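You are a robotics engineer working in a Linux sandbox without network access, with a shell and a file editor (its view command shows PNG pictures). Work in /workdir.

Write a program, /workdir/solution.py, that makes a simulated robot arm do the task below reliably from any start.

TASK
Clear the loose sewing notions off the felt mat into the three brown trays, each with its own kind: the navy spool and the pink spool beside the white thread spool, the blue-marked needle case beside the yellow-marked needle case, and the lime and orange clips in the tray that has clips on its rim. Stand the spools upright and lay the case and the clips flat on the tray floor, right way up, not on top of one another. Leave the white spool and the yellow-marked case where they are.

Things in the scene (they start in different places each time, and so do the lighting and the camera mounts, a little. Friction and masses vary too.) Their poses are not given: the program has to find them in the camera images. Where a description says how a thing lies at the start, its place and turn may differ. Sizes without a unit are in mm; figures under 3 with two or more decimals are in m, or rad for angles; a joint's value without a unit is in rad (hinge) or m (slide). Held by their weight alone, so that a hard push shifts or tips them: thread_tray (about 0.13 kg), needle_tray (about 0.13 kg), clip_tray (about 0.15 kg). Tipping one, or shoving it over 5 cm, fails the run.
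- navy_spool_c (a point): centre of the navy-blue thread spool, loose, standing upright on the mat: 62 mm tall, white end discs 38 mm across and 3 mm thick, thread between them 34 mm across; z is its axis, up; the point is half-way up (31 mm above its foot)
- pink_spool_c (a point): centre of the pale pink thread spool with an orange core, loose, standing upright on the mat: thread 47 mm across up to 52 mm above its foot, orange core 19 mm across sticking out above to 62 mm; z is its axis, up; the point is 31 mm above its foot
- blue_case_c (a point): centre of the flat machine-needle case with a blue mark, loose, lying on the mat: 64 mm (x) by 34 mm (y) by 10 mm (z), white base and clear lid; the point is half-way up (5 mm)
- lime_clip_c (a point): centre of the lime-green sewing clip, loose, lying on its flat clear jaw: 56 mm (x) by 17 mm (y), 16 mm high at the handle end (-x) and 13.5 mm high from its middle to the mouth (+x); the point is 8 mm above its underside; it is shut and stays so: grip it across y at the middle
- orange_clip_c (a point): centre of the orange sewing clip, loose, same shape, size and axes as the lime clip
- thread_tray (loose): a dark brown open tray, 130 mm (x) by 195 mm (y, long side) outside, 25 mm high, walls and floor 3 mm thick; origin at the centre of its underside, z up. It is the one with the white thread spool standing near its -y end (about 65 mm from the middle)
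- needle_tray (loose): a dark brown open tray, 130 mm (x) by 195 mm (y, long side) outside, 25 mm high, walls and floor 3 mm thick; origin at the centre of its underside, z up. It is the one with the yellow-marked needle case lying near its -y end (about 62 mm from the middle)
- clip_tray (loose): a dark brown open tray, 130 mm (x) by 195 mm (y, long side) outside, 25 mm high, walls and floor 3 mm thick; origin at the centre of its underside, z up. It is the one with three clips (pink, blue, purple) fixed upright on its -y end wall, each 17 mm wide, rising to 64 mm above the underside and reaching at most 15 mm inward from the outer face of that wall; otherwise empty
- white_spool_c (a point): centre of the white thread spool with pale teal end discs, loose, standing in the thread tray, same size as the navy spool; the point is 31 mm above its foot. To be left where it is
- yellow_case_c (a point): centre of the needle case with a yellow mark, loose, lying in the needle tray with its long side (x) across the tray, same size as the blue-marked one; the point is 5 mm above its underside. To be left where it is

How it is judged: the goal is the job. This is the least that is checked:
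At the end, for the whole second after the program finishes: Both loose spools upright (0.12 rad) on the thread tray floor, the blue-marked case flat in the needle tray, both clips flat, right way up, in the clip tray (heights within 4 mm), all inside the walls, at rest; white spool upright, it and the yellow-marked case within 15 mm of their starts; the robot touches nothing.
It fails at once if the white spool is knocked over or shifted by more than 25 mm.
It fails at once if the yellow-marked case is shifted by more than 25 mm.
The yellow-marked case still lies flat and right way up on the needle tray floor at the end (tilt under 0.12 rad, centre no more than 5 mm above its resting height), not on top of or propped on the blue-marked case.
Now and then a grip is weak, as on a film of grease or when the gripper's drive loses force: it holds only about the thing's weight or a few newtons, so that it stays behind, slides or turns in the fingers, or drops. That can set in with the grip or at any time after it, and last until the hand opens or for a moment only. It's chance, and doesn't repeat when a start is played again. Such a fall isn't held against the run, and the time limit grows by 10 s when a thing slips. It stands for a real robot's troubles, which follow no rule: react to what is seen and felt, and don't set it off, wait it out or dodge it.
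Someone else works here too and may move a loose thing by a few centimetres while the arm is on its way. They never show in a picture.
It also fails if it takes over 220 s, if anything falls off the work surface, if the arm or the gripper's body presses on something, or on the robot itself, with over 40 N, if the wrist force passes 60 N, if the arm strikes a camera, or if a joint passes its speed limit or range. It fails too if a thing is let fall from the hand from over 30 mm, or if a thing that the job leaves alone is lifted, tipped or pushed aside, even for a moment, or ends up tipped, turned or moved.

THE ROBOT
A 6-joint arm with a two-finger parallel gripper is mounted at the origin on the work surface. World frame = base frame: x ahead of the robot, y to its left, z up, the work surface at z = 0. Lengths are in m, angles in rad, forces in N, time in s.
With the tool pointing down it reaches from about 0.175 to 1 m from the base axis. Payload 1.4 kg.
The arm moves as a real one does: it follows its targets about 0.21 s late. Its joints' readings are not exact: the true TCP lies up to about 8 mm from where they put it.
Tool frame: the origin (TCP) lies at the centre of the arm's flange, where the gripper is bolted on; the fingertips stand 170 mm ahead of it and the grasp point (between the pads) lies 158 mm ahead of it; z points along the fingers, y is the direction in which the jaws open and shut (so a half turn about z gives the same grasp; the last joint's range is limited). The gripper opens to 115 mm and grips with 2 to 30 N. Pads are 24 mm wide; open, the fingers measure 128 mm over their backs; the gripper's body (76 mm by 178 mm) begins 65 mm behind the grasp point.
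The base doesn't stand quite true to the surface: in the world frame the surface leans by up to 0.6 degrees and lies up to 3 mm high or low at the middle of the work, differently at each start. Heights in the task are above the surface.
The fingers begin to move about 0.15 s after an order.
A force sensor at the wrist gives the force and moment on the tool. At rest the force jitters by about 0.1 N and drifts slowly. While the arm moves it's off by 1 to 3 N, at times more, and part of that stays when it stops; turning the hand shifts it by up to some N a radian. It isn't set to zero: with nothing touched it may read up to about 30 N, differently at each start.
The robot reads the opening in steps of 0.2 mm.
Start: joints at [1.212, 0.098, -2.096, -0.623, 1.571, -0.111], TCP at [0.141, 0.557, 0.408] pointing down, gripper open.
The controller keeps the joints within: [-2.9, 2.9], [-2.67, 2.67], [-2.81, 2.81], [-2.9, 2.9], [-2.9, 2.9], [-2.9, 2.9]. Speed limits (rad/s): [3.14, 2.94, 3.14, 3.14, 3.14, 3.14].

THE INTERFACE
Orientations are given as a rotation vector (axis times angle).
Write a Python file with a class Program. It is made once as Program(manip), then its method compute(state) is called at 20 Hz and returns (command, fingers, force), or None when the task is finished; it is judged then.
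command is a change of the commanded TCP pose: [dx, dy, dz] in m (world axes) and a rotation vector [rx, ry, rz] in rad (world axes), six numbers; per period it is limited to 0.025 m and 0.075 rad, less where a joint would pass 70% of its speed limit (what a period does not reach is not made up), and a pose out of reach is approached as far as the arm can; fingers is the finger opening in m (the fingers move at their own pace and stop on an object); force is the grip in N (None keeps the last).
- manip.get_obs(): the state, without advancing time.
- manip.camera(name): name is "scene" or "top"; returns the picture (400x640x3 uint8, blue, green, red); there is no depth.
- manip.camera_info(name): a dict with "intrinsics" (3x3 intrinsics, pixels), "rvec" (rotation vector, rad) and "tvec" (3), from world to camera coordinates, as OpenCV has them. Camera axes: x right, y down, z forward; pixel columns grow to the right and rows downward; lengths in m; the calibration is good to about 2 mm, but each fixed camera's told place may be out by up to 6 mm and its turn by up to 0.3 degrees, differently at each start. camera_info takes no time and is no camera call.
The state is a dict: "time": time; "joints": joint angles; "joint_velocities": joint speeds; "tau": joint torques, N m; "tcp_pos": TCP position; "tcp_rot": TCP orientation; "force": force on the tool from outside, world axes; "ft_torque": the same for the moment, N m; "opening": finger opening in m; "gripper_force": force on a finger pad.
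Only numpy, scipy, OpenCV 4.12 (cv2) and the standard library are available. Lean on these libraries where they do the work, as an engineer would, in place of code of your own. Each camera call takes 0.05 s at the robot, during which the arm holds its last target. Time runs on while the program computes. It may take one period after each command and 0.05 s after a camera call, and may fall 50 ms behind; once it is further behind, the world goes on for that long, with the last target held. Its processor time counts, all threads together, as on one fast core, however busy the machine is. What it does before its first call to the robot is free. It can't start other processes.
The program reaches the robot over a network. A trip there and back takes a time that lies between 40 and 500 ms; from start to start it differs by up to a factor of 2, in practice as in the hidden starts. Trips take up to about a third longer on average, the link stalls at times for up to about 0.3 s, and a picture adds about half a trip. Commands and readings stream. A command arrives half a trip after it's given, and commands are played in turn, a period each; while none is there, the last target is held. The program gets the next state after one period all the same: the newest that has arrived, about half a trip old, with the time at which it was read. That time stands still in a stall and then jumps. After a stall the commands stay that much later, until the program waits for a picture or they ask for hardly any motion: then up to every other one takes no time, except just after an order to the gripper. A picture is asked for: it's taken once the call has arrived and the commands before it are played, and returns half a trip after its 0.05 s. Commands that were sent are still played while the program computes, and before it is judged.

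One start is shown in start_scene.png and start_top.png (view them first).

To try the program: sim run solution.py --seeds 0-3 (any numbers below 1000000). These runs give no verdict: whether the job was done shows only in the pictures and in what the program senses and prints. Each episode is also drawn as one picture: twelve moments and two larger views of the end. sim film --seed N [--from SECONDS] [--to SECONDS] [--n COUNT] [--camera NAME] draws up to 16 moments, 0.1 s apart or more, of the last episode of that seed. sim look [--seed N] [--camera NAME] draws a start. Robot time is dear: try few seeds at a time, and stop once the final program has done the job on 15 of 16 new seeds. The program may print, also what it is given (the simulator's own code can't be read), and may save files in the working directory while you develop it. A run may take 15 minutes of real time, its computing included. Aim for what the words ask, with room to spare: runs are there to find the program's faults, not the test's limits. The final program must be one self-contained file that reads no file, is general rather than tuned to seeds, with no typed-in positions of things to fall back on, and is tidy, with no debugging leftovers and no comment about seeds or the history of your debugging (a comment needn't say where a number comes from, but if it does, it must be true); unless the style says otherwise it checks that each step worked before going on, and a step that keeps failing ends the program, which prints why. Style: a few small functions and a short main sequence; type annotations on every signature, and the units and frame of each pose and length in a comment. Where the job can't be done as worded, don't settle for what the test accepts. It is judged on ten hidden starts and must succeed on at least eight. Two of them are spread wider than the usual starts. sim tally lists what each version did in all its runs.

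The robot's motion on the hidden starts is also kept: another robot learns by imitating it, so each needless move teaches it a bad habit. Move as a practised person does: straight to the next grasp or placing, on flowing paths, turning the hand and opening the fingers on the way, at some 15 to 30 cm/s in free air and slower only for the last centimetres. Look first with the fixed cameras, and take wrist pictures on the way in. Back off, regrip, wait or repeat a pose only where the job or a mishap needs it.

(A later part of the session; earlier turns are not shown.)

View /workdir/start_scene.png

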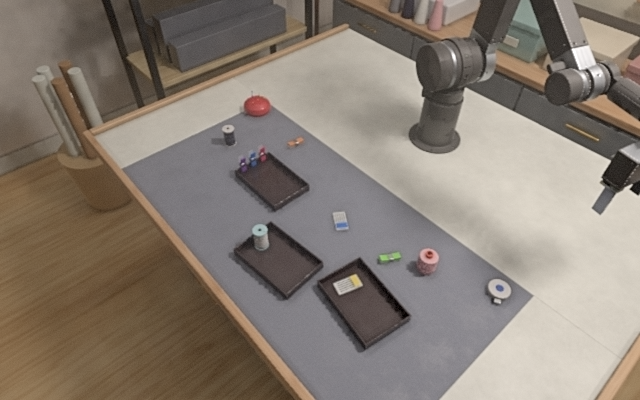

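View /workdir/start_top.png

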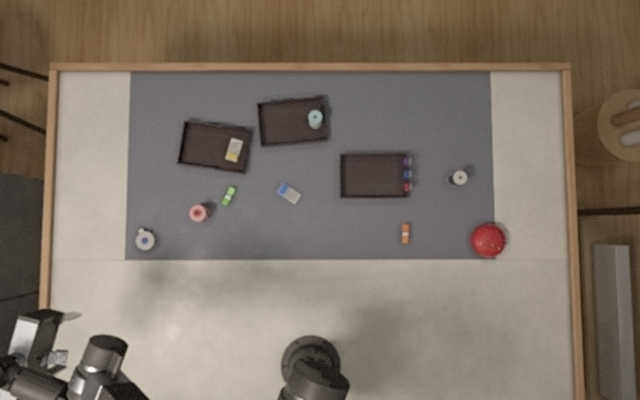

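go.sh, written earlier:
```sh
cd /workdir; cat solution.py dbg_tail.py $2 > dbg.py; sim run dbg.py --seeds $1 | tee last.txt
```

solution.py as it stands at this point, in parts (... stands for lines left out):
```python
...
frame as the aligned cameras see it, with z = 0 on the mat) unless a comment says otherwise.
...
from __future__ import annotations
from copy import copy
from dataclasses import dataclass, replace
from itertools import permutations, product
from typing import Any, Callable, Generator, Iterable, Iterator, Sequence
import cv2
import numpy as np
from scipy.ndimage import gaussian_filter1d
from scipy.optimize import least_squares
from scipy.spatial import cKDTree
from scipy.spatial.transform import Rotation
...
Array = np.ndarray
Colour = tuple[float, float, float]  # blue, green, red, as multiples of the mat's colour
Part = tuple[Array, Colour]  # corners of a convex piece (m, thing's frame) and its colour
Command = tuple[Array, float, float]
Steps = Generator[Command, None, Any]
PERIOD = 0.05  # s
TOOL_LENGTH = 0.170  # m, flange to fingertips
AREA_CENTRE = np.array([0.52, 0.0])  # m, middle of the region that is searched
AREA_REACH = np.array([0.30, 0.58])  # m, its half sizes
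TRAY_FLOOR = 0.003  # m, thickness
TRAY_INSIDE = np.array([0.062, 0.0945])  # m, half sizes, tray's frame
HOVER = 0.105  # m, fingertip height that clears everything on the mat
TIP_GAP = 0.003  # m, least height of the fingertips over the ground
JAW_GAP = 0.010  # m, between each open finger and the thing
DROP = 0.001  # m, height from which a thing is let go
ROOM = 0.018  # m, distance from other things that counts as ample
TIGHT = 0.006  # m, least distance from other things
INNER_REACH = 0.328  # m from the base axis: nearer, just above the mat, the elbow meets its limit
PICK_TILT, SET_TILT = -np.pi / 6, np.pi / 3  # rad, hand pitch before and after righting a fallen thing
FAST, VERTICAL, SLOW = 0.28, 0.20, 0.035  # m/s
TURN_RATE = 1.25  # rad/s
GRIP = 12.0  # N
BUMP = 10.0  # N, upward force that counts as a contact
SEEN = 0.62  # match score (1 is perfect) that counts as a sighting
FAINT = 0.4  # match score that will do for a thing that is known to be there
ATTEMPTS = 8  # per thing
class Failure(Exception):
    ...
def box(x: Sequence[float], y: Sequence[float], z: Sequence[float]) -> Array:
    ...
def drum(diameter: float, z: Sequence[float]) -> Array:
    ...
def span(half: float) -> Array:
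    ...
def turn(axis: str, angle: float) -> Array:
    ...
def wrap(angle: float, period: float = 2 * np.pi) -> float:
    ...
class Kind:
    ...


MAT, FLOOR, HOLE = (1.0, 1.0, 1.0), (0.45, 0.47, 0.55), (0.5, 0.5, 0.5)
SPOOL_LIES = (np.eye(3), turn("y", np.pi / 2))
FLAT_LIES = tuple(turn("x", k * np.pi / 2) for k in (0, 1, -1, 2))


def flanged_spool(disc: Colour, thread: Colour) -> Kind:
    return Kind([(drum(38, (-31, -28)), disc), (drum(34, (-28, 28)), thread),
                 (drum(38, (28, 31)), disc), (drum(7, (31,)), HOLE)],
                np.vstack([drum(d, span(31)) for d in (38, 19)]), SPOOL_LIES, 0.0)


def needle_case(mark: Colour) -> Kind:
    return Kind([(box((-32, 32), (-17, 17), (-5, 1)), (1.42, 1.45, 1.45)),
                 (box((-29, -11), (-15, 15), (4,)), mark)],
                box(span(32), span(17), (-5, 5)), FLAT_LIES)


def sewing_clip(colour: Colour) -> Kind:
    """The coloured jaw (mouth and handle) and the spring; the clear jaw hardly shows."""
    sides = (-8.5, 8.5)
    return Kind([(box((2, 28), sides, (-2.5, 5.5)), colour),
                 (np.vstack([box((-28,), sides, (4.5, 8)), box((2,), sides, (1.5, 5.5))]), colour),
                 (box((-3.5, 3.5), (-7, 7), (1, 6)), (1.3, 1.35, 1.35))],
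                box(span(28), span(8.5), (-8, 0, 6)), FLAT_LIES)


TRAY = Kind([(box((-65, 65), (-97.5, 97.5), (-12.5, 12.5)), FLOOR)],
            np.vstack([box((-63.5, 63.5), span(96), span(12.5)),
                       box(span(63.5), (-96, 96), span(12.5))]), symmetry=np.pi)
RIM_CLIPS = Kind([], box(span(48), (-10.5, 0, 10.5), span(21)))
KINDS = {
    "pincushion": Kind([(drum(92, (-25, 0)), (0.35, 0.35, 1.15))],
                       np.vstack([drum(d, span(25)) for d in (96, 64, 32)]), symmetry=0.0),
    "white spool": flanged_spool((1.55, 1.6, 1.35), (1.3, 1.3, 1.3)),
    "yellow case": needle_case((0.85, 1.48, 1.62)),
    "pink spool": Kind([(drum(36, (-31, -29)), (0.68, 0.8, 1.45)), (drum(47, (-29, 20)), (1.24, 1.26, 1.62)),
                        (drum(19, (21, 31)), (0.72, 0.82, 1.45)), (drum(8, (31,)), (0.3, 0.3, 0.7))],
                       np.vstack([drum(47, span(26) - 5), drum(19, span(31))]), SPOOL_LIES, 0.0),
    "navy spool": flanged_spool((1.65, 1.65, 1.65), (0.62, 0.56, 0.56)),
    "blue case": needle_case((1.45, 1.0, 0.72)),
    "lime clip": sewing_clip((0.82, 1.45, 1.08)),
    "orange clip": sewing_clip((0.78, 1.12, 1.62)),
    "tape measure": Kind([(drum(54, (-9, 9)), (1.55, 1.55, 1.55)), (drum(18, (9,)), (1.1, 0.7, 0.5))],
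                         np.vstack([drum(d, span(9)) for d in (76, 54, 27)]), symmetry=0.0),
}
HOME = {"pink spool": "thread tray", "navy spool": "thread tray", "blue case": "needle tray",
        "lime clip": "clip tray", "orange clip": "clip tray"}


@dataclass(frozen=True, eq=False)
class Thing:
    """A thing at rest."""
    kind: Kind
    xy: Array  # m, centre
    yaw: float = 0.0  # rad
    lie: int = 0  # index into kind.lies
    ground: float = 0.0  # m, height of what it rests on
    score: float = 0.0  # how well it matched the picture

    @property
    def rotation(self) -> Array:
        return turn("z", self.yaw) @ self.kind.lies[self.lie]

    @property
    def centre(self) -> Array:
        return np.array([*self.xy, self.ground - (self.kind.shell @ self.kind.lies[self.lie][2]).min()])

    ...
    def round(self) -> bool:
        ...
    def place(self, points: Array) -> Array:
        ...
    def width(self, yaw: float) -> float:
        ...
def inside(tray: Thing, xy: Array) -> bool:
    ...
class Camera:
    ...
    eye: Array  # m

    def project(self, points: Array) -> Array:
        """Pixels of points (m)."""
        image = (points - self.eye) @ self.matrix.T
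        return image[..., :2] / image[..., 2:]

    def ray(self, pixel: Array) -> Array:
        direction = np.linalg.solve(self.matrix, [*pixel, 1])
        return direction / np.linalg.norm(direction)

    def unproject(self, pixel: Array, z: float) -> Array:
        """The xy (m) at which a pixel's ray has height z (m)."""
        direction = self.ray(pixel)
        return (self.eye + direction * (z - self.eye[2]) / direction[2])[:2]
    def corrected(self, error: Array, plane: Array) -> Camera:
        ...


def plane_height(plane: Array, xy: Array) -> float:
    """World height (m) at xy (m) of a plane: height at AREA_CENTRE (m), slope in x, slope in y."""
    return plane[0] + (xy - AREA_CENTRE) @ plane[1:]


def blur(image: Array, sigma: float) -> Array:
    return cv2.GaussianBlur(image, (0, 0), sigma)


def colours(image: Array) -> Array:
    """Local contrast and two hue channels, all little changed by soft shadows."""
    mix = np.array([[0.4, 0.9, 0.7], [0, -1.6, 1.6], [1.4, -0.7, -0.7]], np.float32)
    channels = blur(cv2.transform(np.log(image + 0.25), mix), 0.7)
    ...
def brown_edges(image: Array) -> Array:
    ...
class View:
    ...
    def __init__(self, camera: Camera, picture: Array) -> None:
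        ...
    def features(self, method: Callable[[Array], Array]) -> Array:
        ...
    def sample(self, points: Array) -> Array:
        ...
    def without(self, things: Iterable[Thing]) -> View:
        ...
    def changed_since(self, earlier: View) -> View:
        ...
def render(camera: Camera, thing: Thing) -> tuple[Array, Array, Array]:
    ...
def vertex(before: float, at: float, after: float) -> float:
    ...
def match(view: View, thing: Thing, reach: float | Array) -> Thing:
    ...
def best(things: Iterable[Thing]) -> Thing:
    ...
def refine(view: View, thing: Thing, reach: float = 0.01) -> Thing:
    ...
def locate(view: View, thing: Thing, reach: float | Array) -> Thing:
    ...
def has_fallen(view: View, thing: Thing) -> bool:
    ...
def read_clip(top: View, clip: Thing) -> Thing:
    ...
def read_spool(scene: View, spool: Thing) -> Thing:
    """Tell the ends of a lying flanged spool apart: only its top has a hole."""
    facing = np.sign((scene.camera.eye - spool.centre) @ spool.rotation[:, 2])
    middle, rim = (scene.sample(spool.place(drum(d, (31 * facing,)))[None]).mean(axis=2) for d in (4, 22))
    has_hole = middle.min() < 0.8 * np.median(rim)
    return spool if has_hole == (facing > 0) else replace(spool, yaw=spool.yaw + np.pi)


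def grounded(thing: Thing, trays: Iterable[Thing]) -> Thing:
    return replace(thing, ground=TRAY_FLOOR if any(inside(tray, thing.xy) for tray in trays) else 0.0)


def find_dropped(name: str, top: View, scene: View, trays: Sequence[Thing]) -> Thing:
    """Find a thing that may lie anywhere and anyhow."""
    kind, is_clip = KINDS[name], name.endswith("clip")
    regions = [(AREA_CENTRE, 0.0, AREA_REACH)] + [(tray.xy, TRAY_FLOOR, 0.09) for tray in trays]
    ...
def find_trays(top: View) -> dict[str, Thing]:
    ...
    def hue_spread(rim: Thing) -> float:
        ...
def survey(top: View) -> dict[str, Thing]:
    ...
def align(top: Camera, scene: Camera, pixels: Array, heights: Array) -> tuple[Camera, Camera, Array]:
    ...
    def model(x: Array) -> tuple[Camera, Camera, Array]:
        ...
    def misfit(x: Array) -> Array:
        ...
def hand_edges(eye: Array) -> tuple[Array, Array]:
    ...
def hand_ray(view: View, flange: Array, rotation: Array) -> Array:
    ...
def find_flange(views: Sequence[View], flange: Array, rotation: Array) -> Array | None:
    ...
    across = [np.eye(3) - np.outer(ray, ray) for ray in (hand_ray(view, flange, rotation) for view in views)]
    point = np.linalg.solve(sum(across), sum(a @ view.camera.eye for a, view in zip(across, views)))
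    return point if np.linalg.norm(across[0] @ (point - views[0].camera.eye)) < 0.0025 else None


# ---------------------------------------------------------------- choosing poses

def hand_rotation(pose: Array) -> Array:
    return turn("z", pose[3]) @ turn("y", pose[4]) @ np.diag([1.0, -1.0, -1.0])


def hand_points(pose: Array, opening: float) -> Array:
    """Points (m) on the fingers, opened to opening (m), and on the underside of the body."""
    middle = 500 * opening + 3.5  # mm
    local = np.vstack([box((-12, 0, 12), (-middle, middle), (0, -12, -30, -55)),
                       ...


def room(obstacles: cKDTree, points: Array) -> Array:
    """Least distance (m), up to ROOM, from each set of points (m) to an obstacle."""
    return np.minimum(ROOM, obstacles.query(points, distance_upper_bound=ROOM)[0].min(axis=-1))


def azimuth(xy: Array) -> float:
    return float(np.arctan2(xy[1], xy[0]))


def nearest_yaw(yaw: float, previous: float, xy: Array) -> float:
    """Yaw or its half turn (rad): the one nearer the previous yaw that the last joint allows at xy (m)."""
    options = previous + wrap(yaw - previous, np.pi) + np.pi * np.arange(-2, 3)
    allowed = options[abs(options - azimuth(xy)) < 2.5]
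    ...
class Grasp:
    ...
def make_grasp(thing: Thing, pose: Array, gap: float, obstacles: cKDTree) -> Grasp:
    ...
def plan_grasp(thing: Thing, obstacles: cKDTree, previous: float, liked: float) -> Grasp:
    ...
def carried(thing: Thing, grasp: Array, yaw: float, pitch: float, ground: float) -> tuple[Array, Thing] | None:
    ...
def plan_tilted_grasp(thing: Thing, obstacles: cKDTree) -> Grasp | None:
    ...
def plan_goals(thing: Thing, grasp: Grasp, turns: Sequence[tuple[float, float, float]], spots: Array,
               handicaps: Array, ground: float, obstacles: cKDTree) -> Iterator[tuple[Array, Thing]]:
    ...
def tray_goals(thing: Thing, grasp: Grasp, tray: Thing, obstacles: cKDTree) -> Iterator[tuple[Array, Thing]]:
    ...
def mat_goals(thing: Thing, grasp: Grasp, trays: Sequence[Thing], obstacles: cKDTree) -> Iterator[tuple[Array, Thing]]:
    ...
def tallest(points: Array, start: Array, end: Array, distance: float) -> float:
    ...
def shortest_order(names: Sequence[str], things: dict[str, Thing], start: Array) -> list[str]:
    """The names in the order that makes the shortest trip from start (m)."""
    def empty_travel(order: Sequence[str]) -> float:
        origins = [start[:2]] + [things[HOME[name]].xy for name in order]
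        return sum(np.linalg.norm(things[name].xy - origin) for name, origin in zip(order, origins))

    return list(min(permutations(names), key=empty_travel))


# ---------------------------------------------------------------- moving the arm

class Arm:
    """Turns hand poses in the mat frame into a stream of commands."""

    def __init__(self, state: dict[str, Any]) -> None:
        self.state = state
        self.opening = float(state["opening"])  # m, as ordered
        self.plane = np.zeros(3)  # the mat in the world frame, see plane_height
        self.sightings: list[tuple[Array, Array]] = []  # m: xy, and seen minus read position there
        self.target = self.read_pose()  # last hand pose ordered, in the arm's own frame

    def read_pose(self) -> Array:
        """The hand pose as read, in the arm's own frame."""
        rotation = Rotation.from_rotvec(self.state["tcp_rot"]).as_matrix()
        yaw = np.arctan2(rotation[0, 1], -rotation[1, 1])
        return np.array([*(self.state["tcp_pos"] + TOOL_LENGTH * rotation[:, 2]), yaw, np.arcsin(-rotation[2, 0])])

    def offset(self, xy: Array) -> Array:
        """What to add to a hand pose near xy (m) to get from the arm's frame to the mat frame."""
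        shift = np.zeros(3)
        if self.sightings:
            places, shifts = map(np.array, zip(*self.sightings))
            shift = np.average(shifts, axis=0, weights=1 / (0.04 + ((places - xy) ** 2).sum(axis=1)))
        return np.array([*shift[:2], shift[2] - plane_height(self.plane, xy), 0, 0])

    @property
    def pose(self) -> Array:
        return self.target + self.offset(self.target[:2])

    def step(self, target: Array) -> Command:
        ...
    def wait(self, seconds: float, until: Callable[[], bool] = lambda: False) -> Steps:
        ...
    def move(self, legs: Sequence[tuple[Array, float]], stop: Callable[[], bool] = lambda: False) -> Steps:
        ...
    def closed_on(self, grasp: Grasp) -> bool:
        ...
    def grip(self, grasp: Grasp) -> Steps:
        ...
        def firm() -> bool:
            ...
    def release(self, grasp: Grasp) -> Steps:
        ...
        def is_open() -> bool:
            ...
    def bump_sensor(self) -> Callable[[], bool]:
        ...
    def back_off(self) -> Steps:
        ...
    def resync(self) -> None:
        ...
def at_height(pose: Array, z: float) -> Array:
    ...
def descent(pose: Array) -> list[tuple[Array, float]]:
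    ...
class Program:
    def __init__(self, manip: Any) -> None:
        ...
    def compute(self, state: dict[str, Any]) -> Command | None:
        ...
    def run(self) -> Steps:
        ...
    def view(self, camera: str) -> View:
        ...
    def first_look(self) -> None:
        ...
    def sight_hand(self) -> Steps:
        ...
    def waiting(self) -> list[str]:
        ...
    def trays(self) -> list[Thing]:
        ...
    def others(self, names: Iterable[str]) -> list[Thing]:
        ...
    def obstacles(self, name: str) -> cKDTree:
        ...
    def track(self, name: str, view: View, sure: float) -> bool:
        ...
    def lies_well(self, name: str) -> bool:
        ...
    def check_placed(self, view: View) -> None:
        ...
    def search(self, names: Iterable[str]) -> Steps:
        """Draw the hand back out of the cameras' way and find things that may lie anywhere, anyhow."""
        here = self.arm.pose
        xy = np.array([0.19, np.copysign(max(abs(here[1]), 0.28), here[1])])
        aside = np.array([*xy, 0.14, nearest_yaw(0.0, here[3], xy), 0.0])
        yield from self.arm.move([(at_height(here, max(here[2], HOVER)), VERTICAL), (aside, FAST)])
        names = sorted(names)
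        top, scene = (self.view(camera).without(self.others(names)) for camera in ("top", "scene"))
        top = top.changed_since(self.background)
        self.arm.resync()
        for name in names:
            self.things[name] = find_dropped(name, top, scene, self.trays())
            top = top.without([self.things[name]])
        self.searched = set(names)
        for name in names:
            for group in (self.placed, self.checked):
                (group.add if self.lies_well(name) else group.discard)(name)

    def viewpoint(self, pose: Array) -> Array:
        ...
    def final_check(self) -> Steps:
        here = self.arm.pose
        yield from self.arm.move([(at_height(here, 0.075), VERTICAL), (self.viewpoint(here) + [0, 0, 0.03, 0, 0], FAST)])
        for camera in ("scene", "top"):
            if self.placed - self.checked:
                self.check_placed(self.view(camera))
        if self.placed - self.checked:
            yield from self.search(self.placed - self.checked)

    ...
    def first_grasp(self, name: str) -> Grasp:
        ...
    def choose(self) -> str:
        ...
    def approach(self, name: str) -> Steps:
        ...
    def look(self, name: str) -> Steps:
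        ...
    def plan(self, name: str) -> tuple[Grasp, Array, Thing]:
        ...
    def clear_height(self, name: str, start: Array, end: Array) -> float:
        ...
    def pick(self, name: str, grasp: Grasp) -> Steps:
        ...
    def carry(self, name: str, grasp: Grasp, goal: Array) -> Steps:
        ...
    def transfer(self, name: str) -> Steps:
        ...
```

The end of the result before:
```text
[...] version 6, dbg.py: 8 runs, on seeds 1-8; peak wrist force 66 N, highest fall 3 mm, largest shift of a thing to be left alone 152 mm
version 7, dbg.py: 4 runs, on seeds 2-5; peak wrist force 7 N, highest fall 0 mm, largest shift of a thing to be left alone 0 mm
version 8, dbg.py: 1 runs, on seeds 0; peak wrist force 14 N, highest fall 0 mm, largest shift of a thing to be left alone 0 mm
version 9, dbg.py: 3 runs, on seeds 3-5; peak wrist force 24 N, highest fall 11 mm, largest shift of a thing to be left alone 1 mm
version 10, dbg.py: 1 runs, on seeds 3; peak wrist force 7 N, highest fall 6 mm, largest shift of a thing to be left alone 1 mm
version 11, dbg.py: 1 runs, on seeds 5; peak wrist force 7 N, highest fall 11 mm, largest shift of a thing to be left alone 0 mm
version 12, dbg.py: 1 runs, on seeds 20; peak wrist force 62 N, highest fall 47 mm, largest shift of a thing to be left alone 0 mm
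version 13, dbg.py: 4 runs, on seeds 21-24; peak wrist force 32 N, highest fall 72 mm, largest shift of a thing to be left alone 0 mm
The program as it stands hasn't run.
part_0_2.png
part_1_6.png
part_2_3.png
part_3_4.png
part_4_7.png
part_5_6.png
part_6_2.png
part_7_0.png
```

```bash
cd /workdir && sed -n 736,760p solution.py; awk 'length>120{print FILENAME": "FNR": "length}' solution.py; python3 -m pyflakes solution.py 2>&1 | head; cat last.txt; sim --help
```

View /workdir/pics/film_47_24.png

```text
            raise Failure("the fingers do not open")
        return min(openings) > 0.6 * grasp.width

    def bump_sensor(self) -> Callable[[], bool]:
        """A test for being pushed up harder than now."""
        rest = self.state["force"][2]
        return lambda: self.state["force"][2] - rest > BUMP

    def back_off(self) -> Steps:
        """Take the pressure off after a contact."""
        gap = self.read_pose()[2] + 0.001 - self.target[2]
        count = int(abs(gap) / 0.012) + 1
        for _ in range(count):
            yield self.step(self.target + [0, 0, gap / count, 0, 0])
        yield from self.wait(0.4)

    def resync(self) -> None:
        """Take over the pose of the resting arm if it fell short of what was ordered."""
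        error = self.read_pose() - self.target
        error[3] = wrap(error[3])
        if np.abs(self.state["joint_velocities"]).max() < 0.02 and np.linalg.norm(error[:3]) > 0.004:
            self.target = self.target + error


def at_height(pose: Array, z: float) -> Array:
solution.py: 923: 121
seed 21: ran (97.19 s, 4.34 s of it while the program computed)
  peaks (forces smoothed over 0.04 s; joint_speed as a share of its limit): {'wrist_N': 31.54, 'joint_speed': 0.54}
  printed:
    id 68851
    The orange clip slipped out of the fingers.
    The navy spool slipped out of the fingers.
    The lime clip slipped out of the fingers.
    All five things are in their trays.
seed 22: ran (146.72 s, 8.06 s of it while the program computed)
  peaks (forces smoothed over 0.04 s; joint_speed as a share of its limit): {'wrist_N': 7.11, 'joint_speed': 0.57}
  printed:
    id 46213
    The orange clip slipped out of the fingers.
    The blue case slipped out of the fingers.
    The navy spool slipped out of the fingers.
    The pink spool slipped out of the fingers.
    All five things are in their trays.
seed 23: ran (98.71 s, 6.3 s of it while the program computed)
  peaks (forces smoothed over 0.04 s; joint_speed as a share of its limit): {'wrist_N': 6.83, 'joint_speed': 0.47}; upsets: ['navy_spool was moved 27 mm at 4.4 s']
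  printed:
    id 145660
    The blue case slipped out of the fingers.
    The lime clip slipped out of the fingers.
    The navy spool slipped out of the fingers.
    All five things are in their trays.
seed 24: ran (86.12 s, 4.34 s of it while the program computed)
  peaks (forces smoothed over 0.04 s; joint_speed as a share of its limit): {'wrist_N': 6.57, 'joint_speed': 0.52}; upsets: ['navy_spool was moved 35 mm at 9.7 s']
  printed:
    id 20944
    The orange clip slipped out of the fingers.
    The navy spool slipped out of the fingers.
    The lime clip slipped out of the fingers.
    All five things are in their trays.
seed 21 drawn, picture: /workdir/pics/film_47_21.png
seed 22 drawn, picture: /workdir/pics/film_47_22.png
seed 23 drawn, picture: /workdir/pics/film_47_23.png
seed 24 drawn, picture: /workdir/pics/film_47_24.png
4 run
usage: sim [-h] {run,look,film,tally} ...

positional arguments:
  {run,look,film,tally}

options:
  -h, --help            show this help message and exit
```

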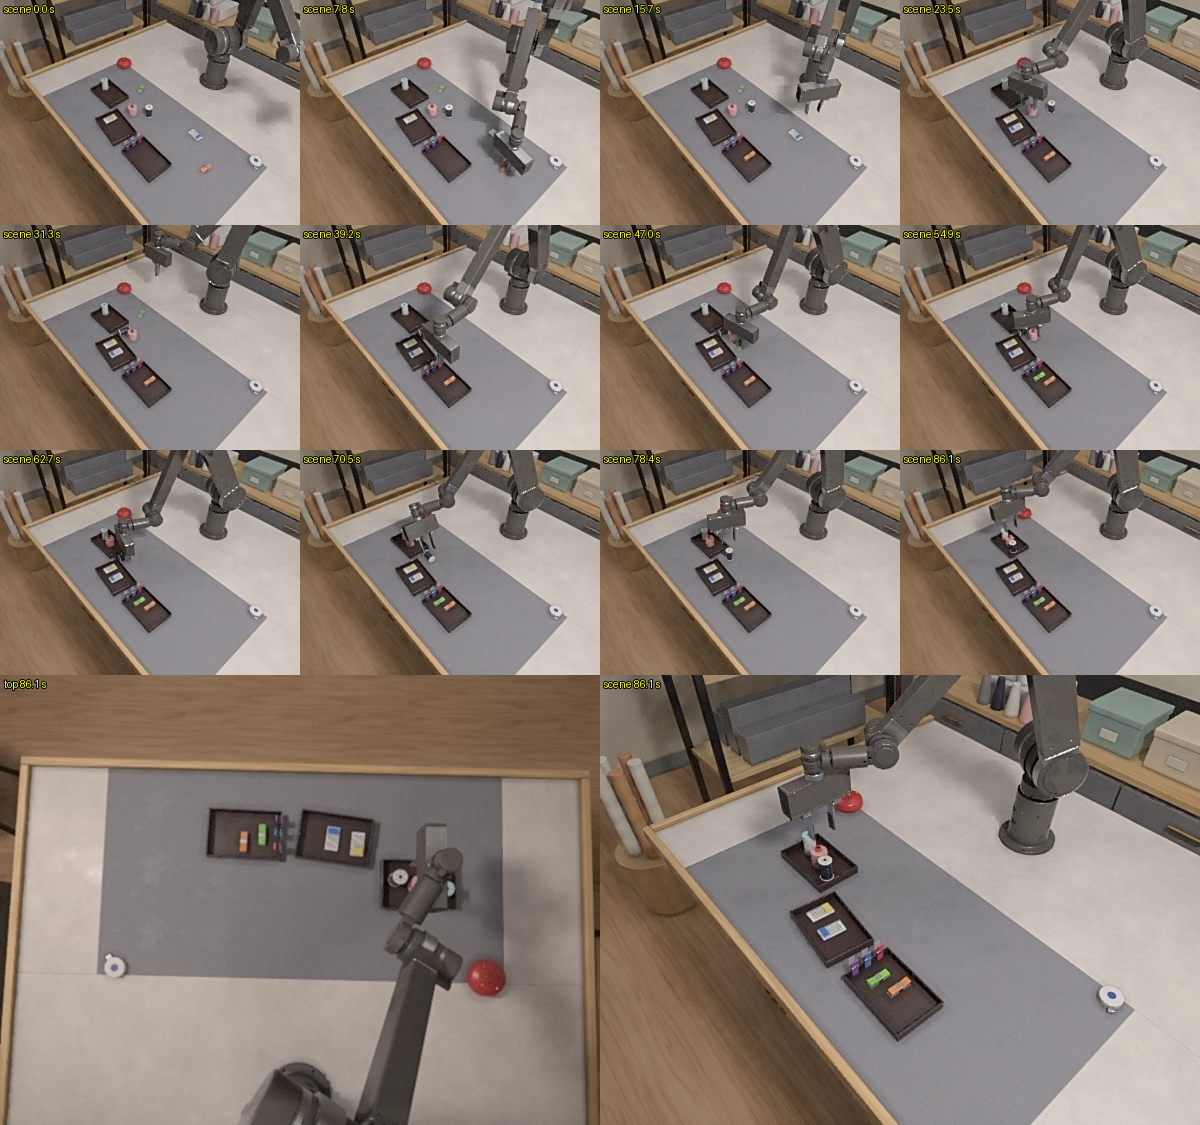

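```bash
cd /workdir && python3 - <<'E'
s=open('solution.py').read()
def rep(a,b):
    global s
    assert s.count(a)==1,a
    s=s.replace(a,b)
rep('''        here = self.arm.pose
        yield from self.arm.move([(at_height(here, 0.075), VERTICAL), (self.viewpoint(here) + [0, 0, 0.03, 0, 0], FAST)])
''','''        """Rise clear of the last thing and look at those not yet seen in their trays."""
        here = self.arm.pose
        above = at_height(self.viewpoint(here), HOVER + 0.03)
        yield from self.arm.move([(at_height(here, 0.075), VERTICAL), (above, FAST)])
''')
rep('''def flanged_spool(disc: Colour, thread: Colour) -> Kind:
''','''def flanged_spool(disc: Colour, thread: Colour) -> Kind:
    """Two discs, the thread between them and the hole in the top; sizes in mm."""
''')
rep('''def needle_case(mark: Colour) -> Kind:
''','''def needle_case(mark: Colour) -> Kind:
    """The white base and the coloured mark; sizes in mm."""
''')
rep('''the clear jaw hardly shows."""''','''the clear jaw hardly shows. Sizes in mm."""''')
rep('''def blur(image: Array, sigma: float) -> Array:
''','''def blur(image: Array, sigma: float) -> Array:
    """Gaussian blur; sigma in px."""
''')
rep('''def grounded(thing: Thing, trays: Iterable[Thing]) -> Thing:
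''','''def grounded(thing: Thing, trays: Iterable[Thing]) -> Thing:
    """The thing resting on a tray's floor or on the mat, whichever is under it."""
''')
rep('''def hand_rotation(pose: Array) -> Array:
''','''def hand_rotation(pose: Array) -> Array:
    """Rotation matrix from the tool frame into the frame of a hand pose."""
''')
rep('''def azimuth(xy: Array) -> float:
''','''def azimuth(xy: Array) -> float:
    """Heading (rad) of a vector, counted from the x axis."""
''')
rep('''    def pose(self) -> Array:
''','''    def pose(self) -> Array:
        """The last hand pose ordered, in the mat frame."""
''')
rep('''    def centre(self) -> Array:
''','''    def centre(self) -> Array:
        """Its centre (m) in the mat frame."""
''')
rep('''    def ray(self, pixel: Array) -> Array:
''','''    def ray(self, pixel: Array) -> Array:
        """Unit direction in the mat frame through a pixel."""
''')
rep('''    """Turns hand poses in the mat frame into a stream of commands."""''','''    """Turns hand poses in the mat frame into a stream of commands. The arm's own frame is the
    world frame as its joint readings give it."""''')
open('solution.py','w').write(s)
E
awk 'length>120{print FILENAME": "FNR": "length}' solution.py
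python3 - <<'E'
import ast,re
s=open('/workdir/solution.py').read(); t=ast.parse(s)
for n in ast.walk(t):
    if isinstance(n,ast.FunctionDef):
        if n.returns is None or any(a.annotation is None and a.arg!='self' for a in n.args.args): print('ann',n.name)
        if len(re.findall(r'\b'+n.name+r'\b',s))<2: print('unused',n.name)
    if isinstance(n,ast.Name) and isinstance(n.ctx,ast.Store) and len(re.findall(r'\b'+n.id+r'\b',s))<2: print('unused',n.id)
    if isinstance(n,ast.alias) and len(re.findall(r'\b'+(n.asname or n.name)+r'\b',s))<2: print('unused',n.name)
E
sim run solution.py --seeds 100-103 | tee v1.txt
```

```text
unused annotations
unused compute
seed 100: ran (50.93 s, 2.16 s of it while the program computed)
  peaks (forces smoothed over 0.04 s; joint_speed as a share of its limit): {'wrist_N': 6.8, 'joint_speed': 0.47}
  printed:
    The pink spool slipped out of the fingers.
    All five things are in their trays.
seed 101: ran (44.41 s, 2.18 s of it while the program computed)
  peaks (forces smoothed over 0.04 s; joint_speed as a share of its limit): {'wrist_N': 25.77, 'joint_speed': 0.49}
  printed:
    All five things are in their trays.
seed 102: ran (47.58 s, 2.04 s of it while the program computed)
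  peaks (forces smoothed over 0.04 s; joint_speed as a share of its limit): {'wrist_N': 6.62, 'joint_speed': 0.32}; upsets: ['navy_spool was moved 26 mm at 4.2 s']
  printed:
    All five things are in their trays.
seed 103: ran (47.32 s, 2.05 s of it while the program computed)
  peaks (forces smoothed over 0.04 s; joint_speed as a share of its limit): {'wrist_N': 7.29, 'joint_speed': 0.44}; upsets: ['navy_spool was moved 18 mm at 3.7 s']
  printed:
    All five things are in their trays.
seed 100 drawn, picture: /workdir/pics/film_51_100.png
seed 101 drawn, picture: /workdir/pics/film_51_101.png
seed 102 drawn, picture: /workdir/pics/film_51_102.png
seed 103 drawn, picture: /workdir/pics/film_51_103.png
4 run
```

```bash
cd /workdir && cat > ends.py <<'E'
import sys,glob,cv2,numpy as np,os
rows=[]
for s in sys.argv[1:]:
    f=max(glob.glob('pics/film_*_%s.png'%s),key=os.path.getmtime); im=cv2.imread(f)[675:]
    a=cv2.resize(im[70:330,60:560],None,fx=1.6,fy=1.6,interpolation=cv2.INTER_CUBIC)
    b=cv2.resize(im[120:380,680:1080],None,fx=1.6,fy=1.6,interpolation=cv2.INTER_CUBIC)
    r=np.hstack([a,b]); cv2.putText(r,s,(5,25),0,0.8,(0,255,255),2); rows.append(r)
cv2.imwrite('e.png',np.vstack(rows))
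E
python3 ends.py 100 101 102 103
```

View /workdir/e.png

View /workdir/pics/film_51_101.png

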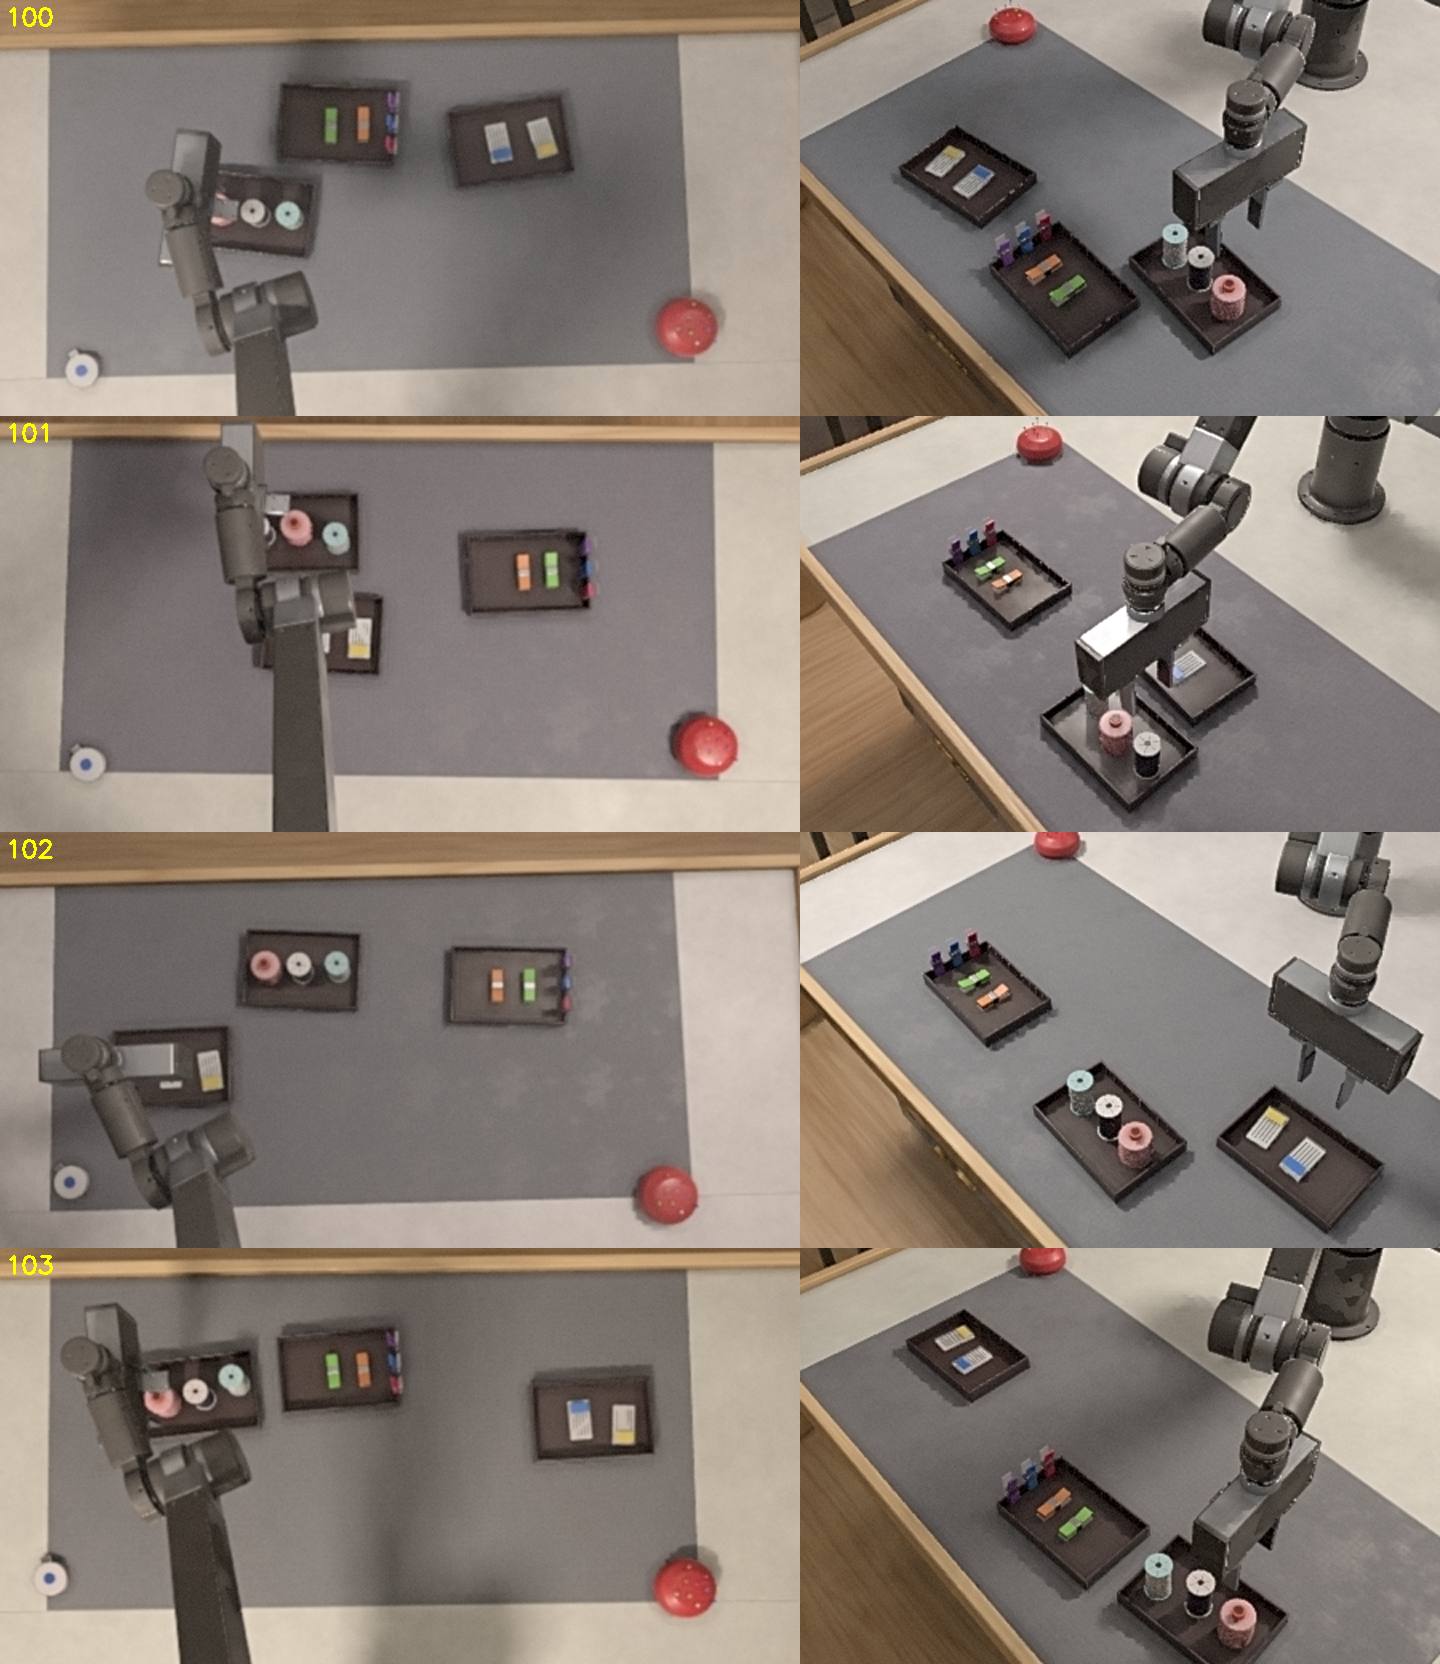

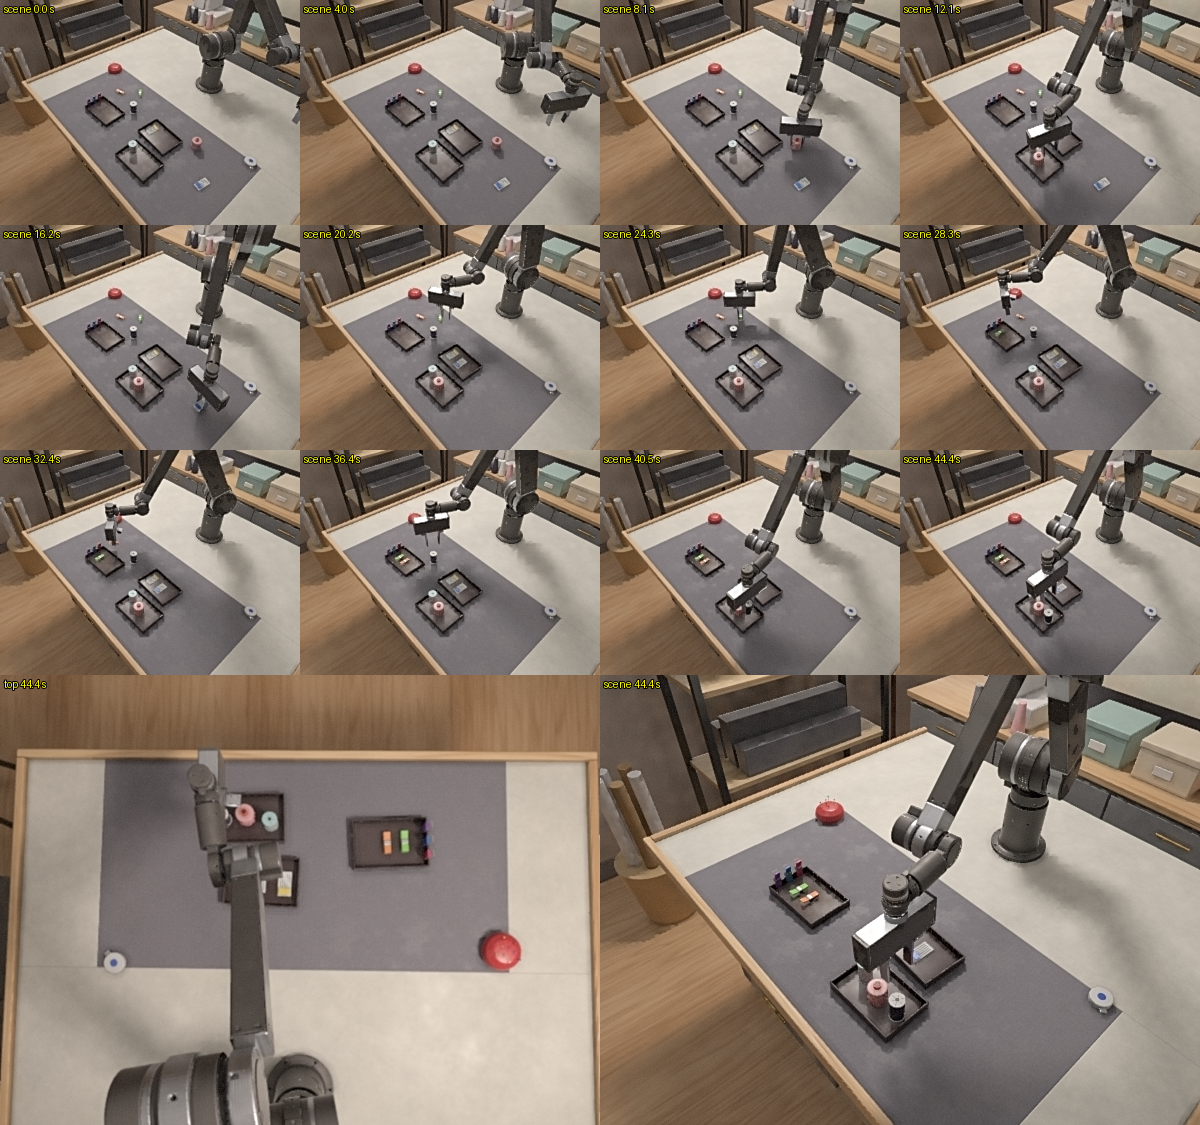

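```bash
cd /workdir && bash go.sh 101 && cat last.log; cat tr.py
```

```text
seed 101: ran (44.34 s, 1.99 s of it while the program computed)
  peaks (forces smoothed over 0.04 s; joint_speed as a share of its limit): {'wrist_N': 9.68, 'joint_speed': 0.49}
  printed:
    id 114610
    All five things are in their trays.
seed 101 drawn, picture: /workdir/pics/film_52_101.png
1 run
== 114610
0.7 first {'needle': 0.94, 'yellow': 0.92, 'thread': 0.92, 'white ': 0.91, 'clip t': 0.79, 'rim cl': 0.0, 'pincus': 0.91, 'pink s': 0.91, 'navy s': 0.84, 'blue c': 0.93, 'lime c': 0.72, 'orange': 0.86, 'tape m': 0.79} [-0.0016  0.0003  0.0007]
5.6 hand [ 1.3  3.  -4.3] [0.1 0.2 0.6]
5.6 track pink spool True 0.91 [1.5 2. ] 0.0
5.6 plan pink spool [0.44  0.265 0.016 0.733 0.   ] room 18 -> [0.702 0.15  0.02  1.603 0.   ] tray [0. 0.] lie 0
7.5   pick True op 46.9/46.7 gf 12.0
10.1   carry True
13.4   check pink spool scene False 0.0 [0. 0.]
13.4 track blue case True 0.83 [-0.8 -0.8] 0.0
13.4 plan blue case [ 0.571  0.413  0.003 -0.149  0.   ] room 18 -> [ 0.536  0.116  0.007 -0.035  0.   ] tray [-0.  5.] lie 0
15.3   pick True op 33.8/34.0 gf 12.0
17.5   carry True
21.5 hand [ 3.5  3.4 -3.2] [0.2 0.1 0.5]
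21.5   check blue case scene False 0.0 [0. 0.]
21.5   check pink spool scene False 0.0 [0. 0.]
21.5   check blue case top True 0.96 [ 1.  -0.5]
21.5   check pink spool top True 0.93 [1.9 1.7]
21.5   (other) navy spool True 0.91 [-0.1 -1.7] 0.0
21.5   (other) orange clip True 0.86 [0. 0.] 0.0
21.5 track lime clip True 0.66 [ 0.1 -0.1] 0.0
21.5 plan lime clip [ 0.389 -0.217  0.003  0.812  0.   ] room 18 -> [ 0.643 -0.263  0.007  0.065  0.   ] tray [ -0. -40.] lie 0
23.5   pick True op 16.8/17.0 gf 12.0
26.0   carry True
29.2   check lime clip scene True 0.77 [-0.4 -4.9]
29.2 track orange clip True 0.86 [0. 0.] 0.0
29.2 plan orange clip [ 0.472 -0.301  0.003 -1.27   0.   ] room 18 -> [ 0.64  -0.218  0.007  0.065  0.   ] tray [0. 5.] lie 0
31.1   pick True op 16.8/17.0 gf 12.0
33.3   carry True
36.1   check orange clip scene True 0.8 [-0.5 -5.1]
36.1 track navy spool True 0.89 [-0.2 -0.3] 0.0
36.1 plan navy spool [ 0.511 -0.127  0.016  1.132  0.   ] room 18 -> [0.7   0.21  0.02  1.603 0.   ] tray [-0. 60.] lie 0
37.9   pick True op 36.2/37.7 gf 12.0
40.8   carry True
42.9   check navy spool scene True 0.75 [-2.1  0.8]
42.9 end
import sys,pickle,numpy as np
np.set_printoptions(precision=3,suppress=True,linewidth=200)
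from ld import load; L,P=load(sys.argv[1]); t0,t1=map(float,sys.argv[2:4]); k=int(sys.argv[4]) if len(sys.argv)>4 else 2
for st,pose,o,t,tg in L[::k]:
    if t0<=st['time']<=t1: print('%.2f'%st['time'],pose,'tipz %.4f'%(st['tcp_pos'][2]-.17+pose[2]-tg[2]),'cmd %.3f op %.4f gf %.1f'%(o,st['opening'],st['gripper_force']),st['force'].round(1),'%.0fms'%(t*1000))
```

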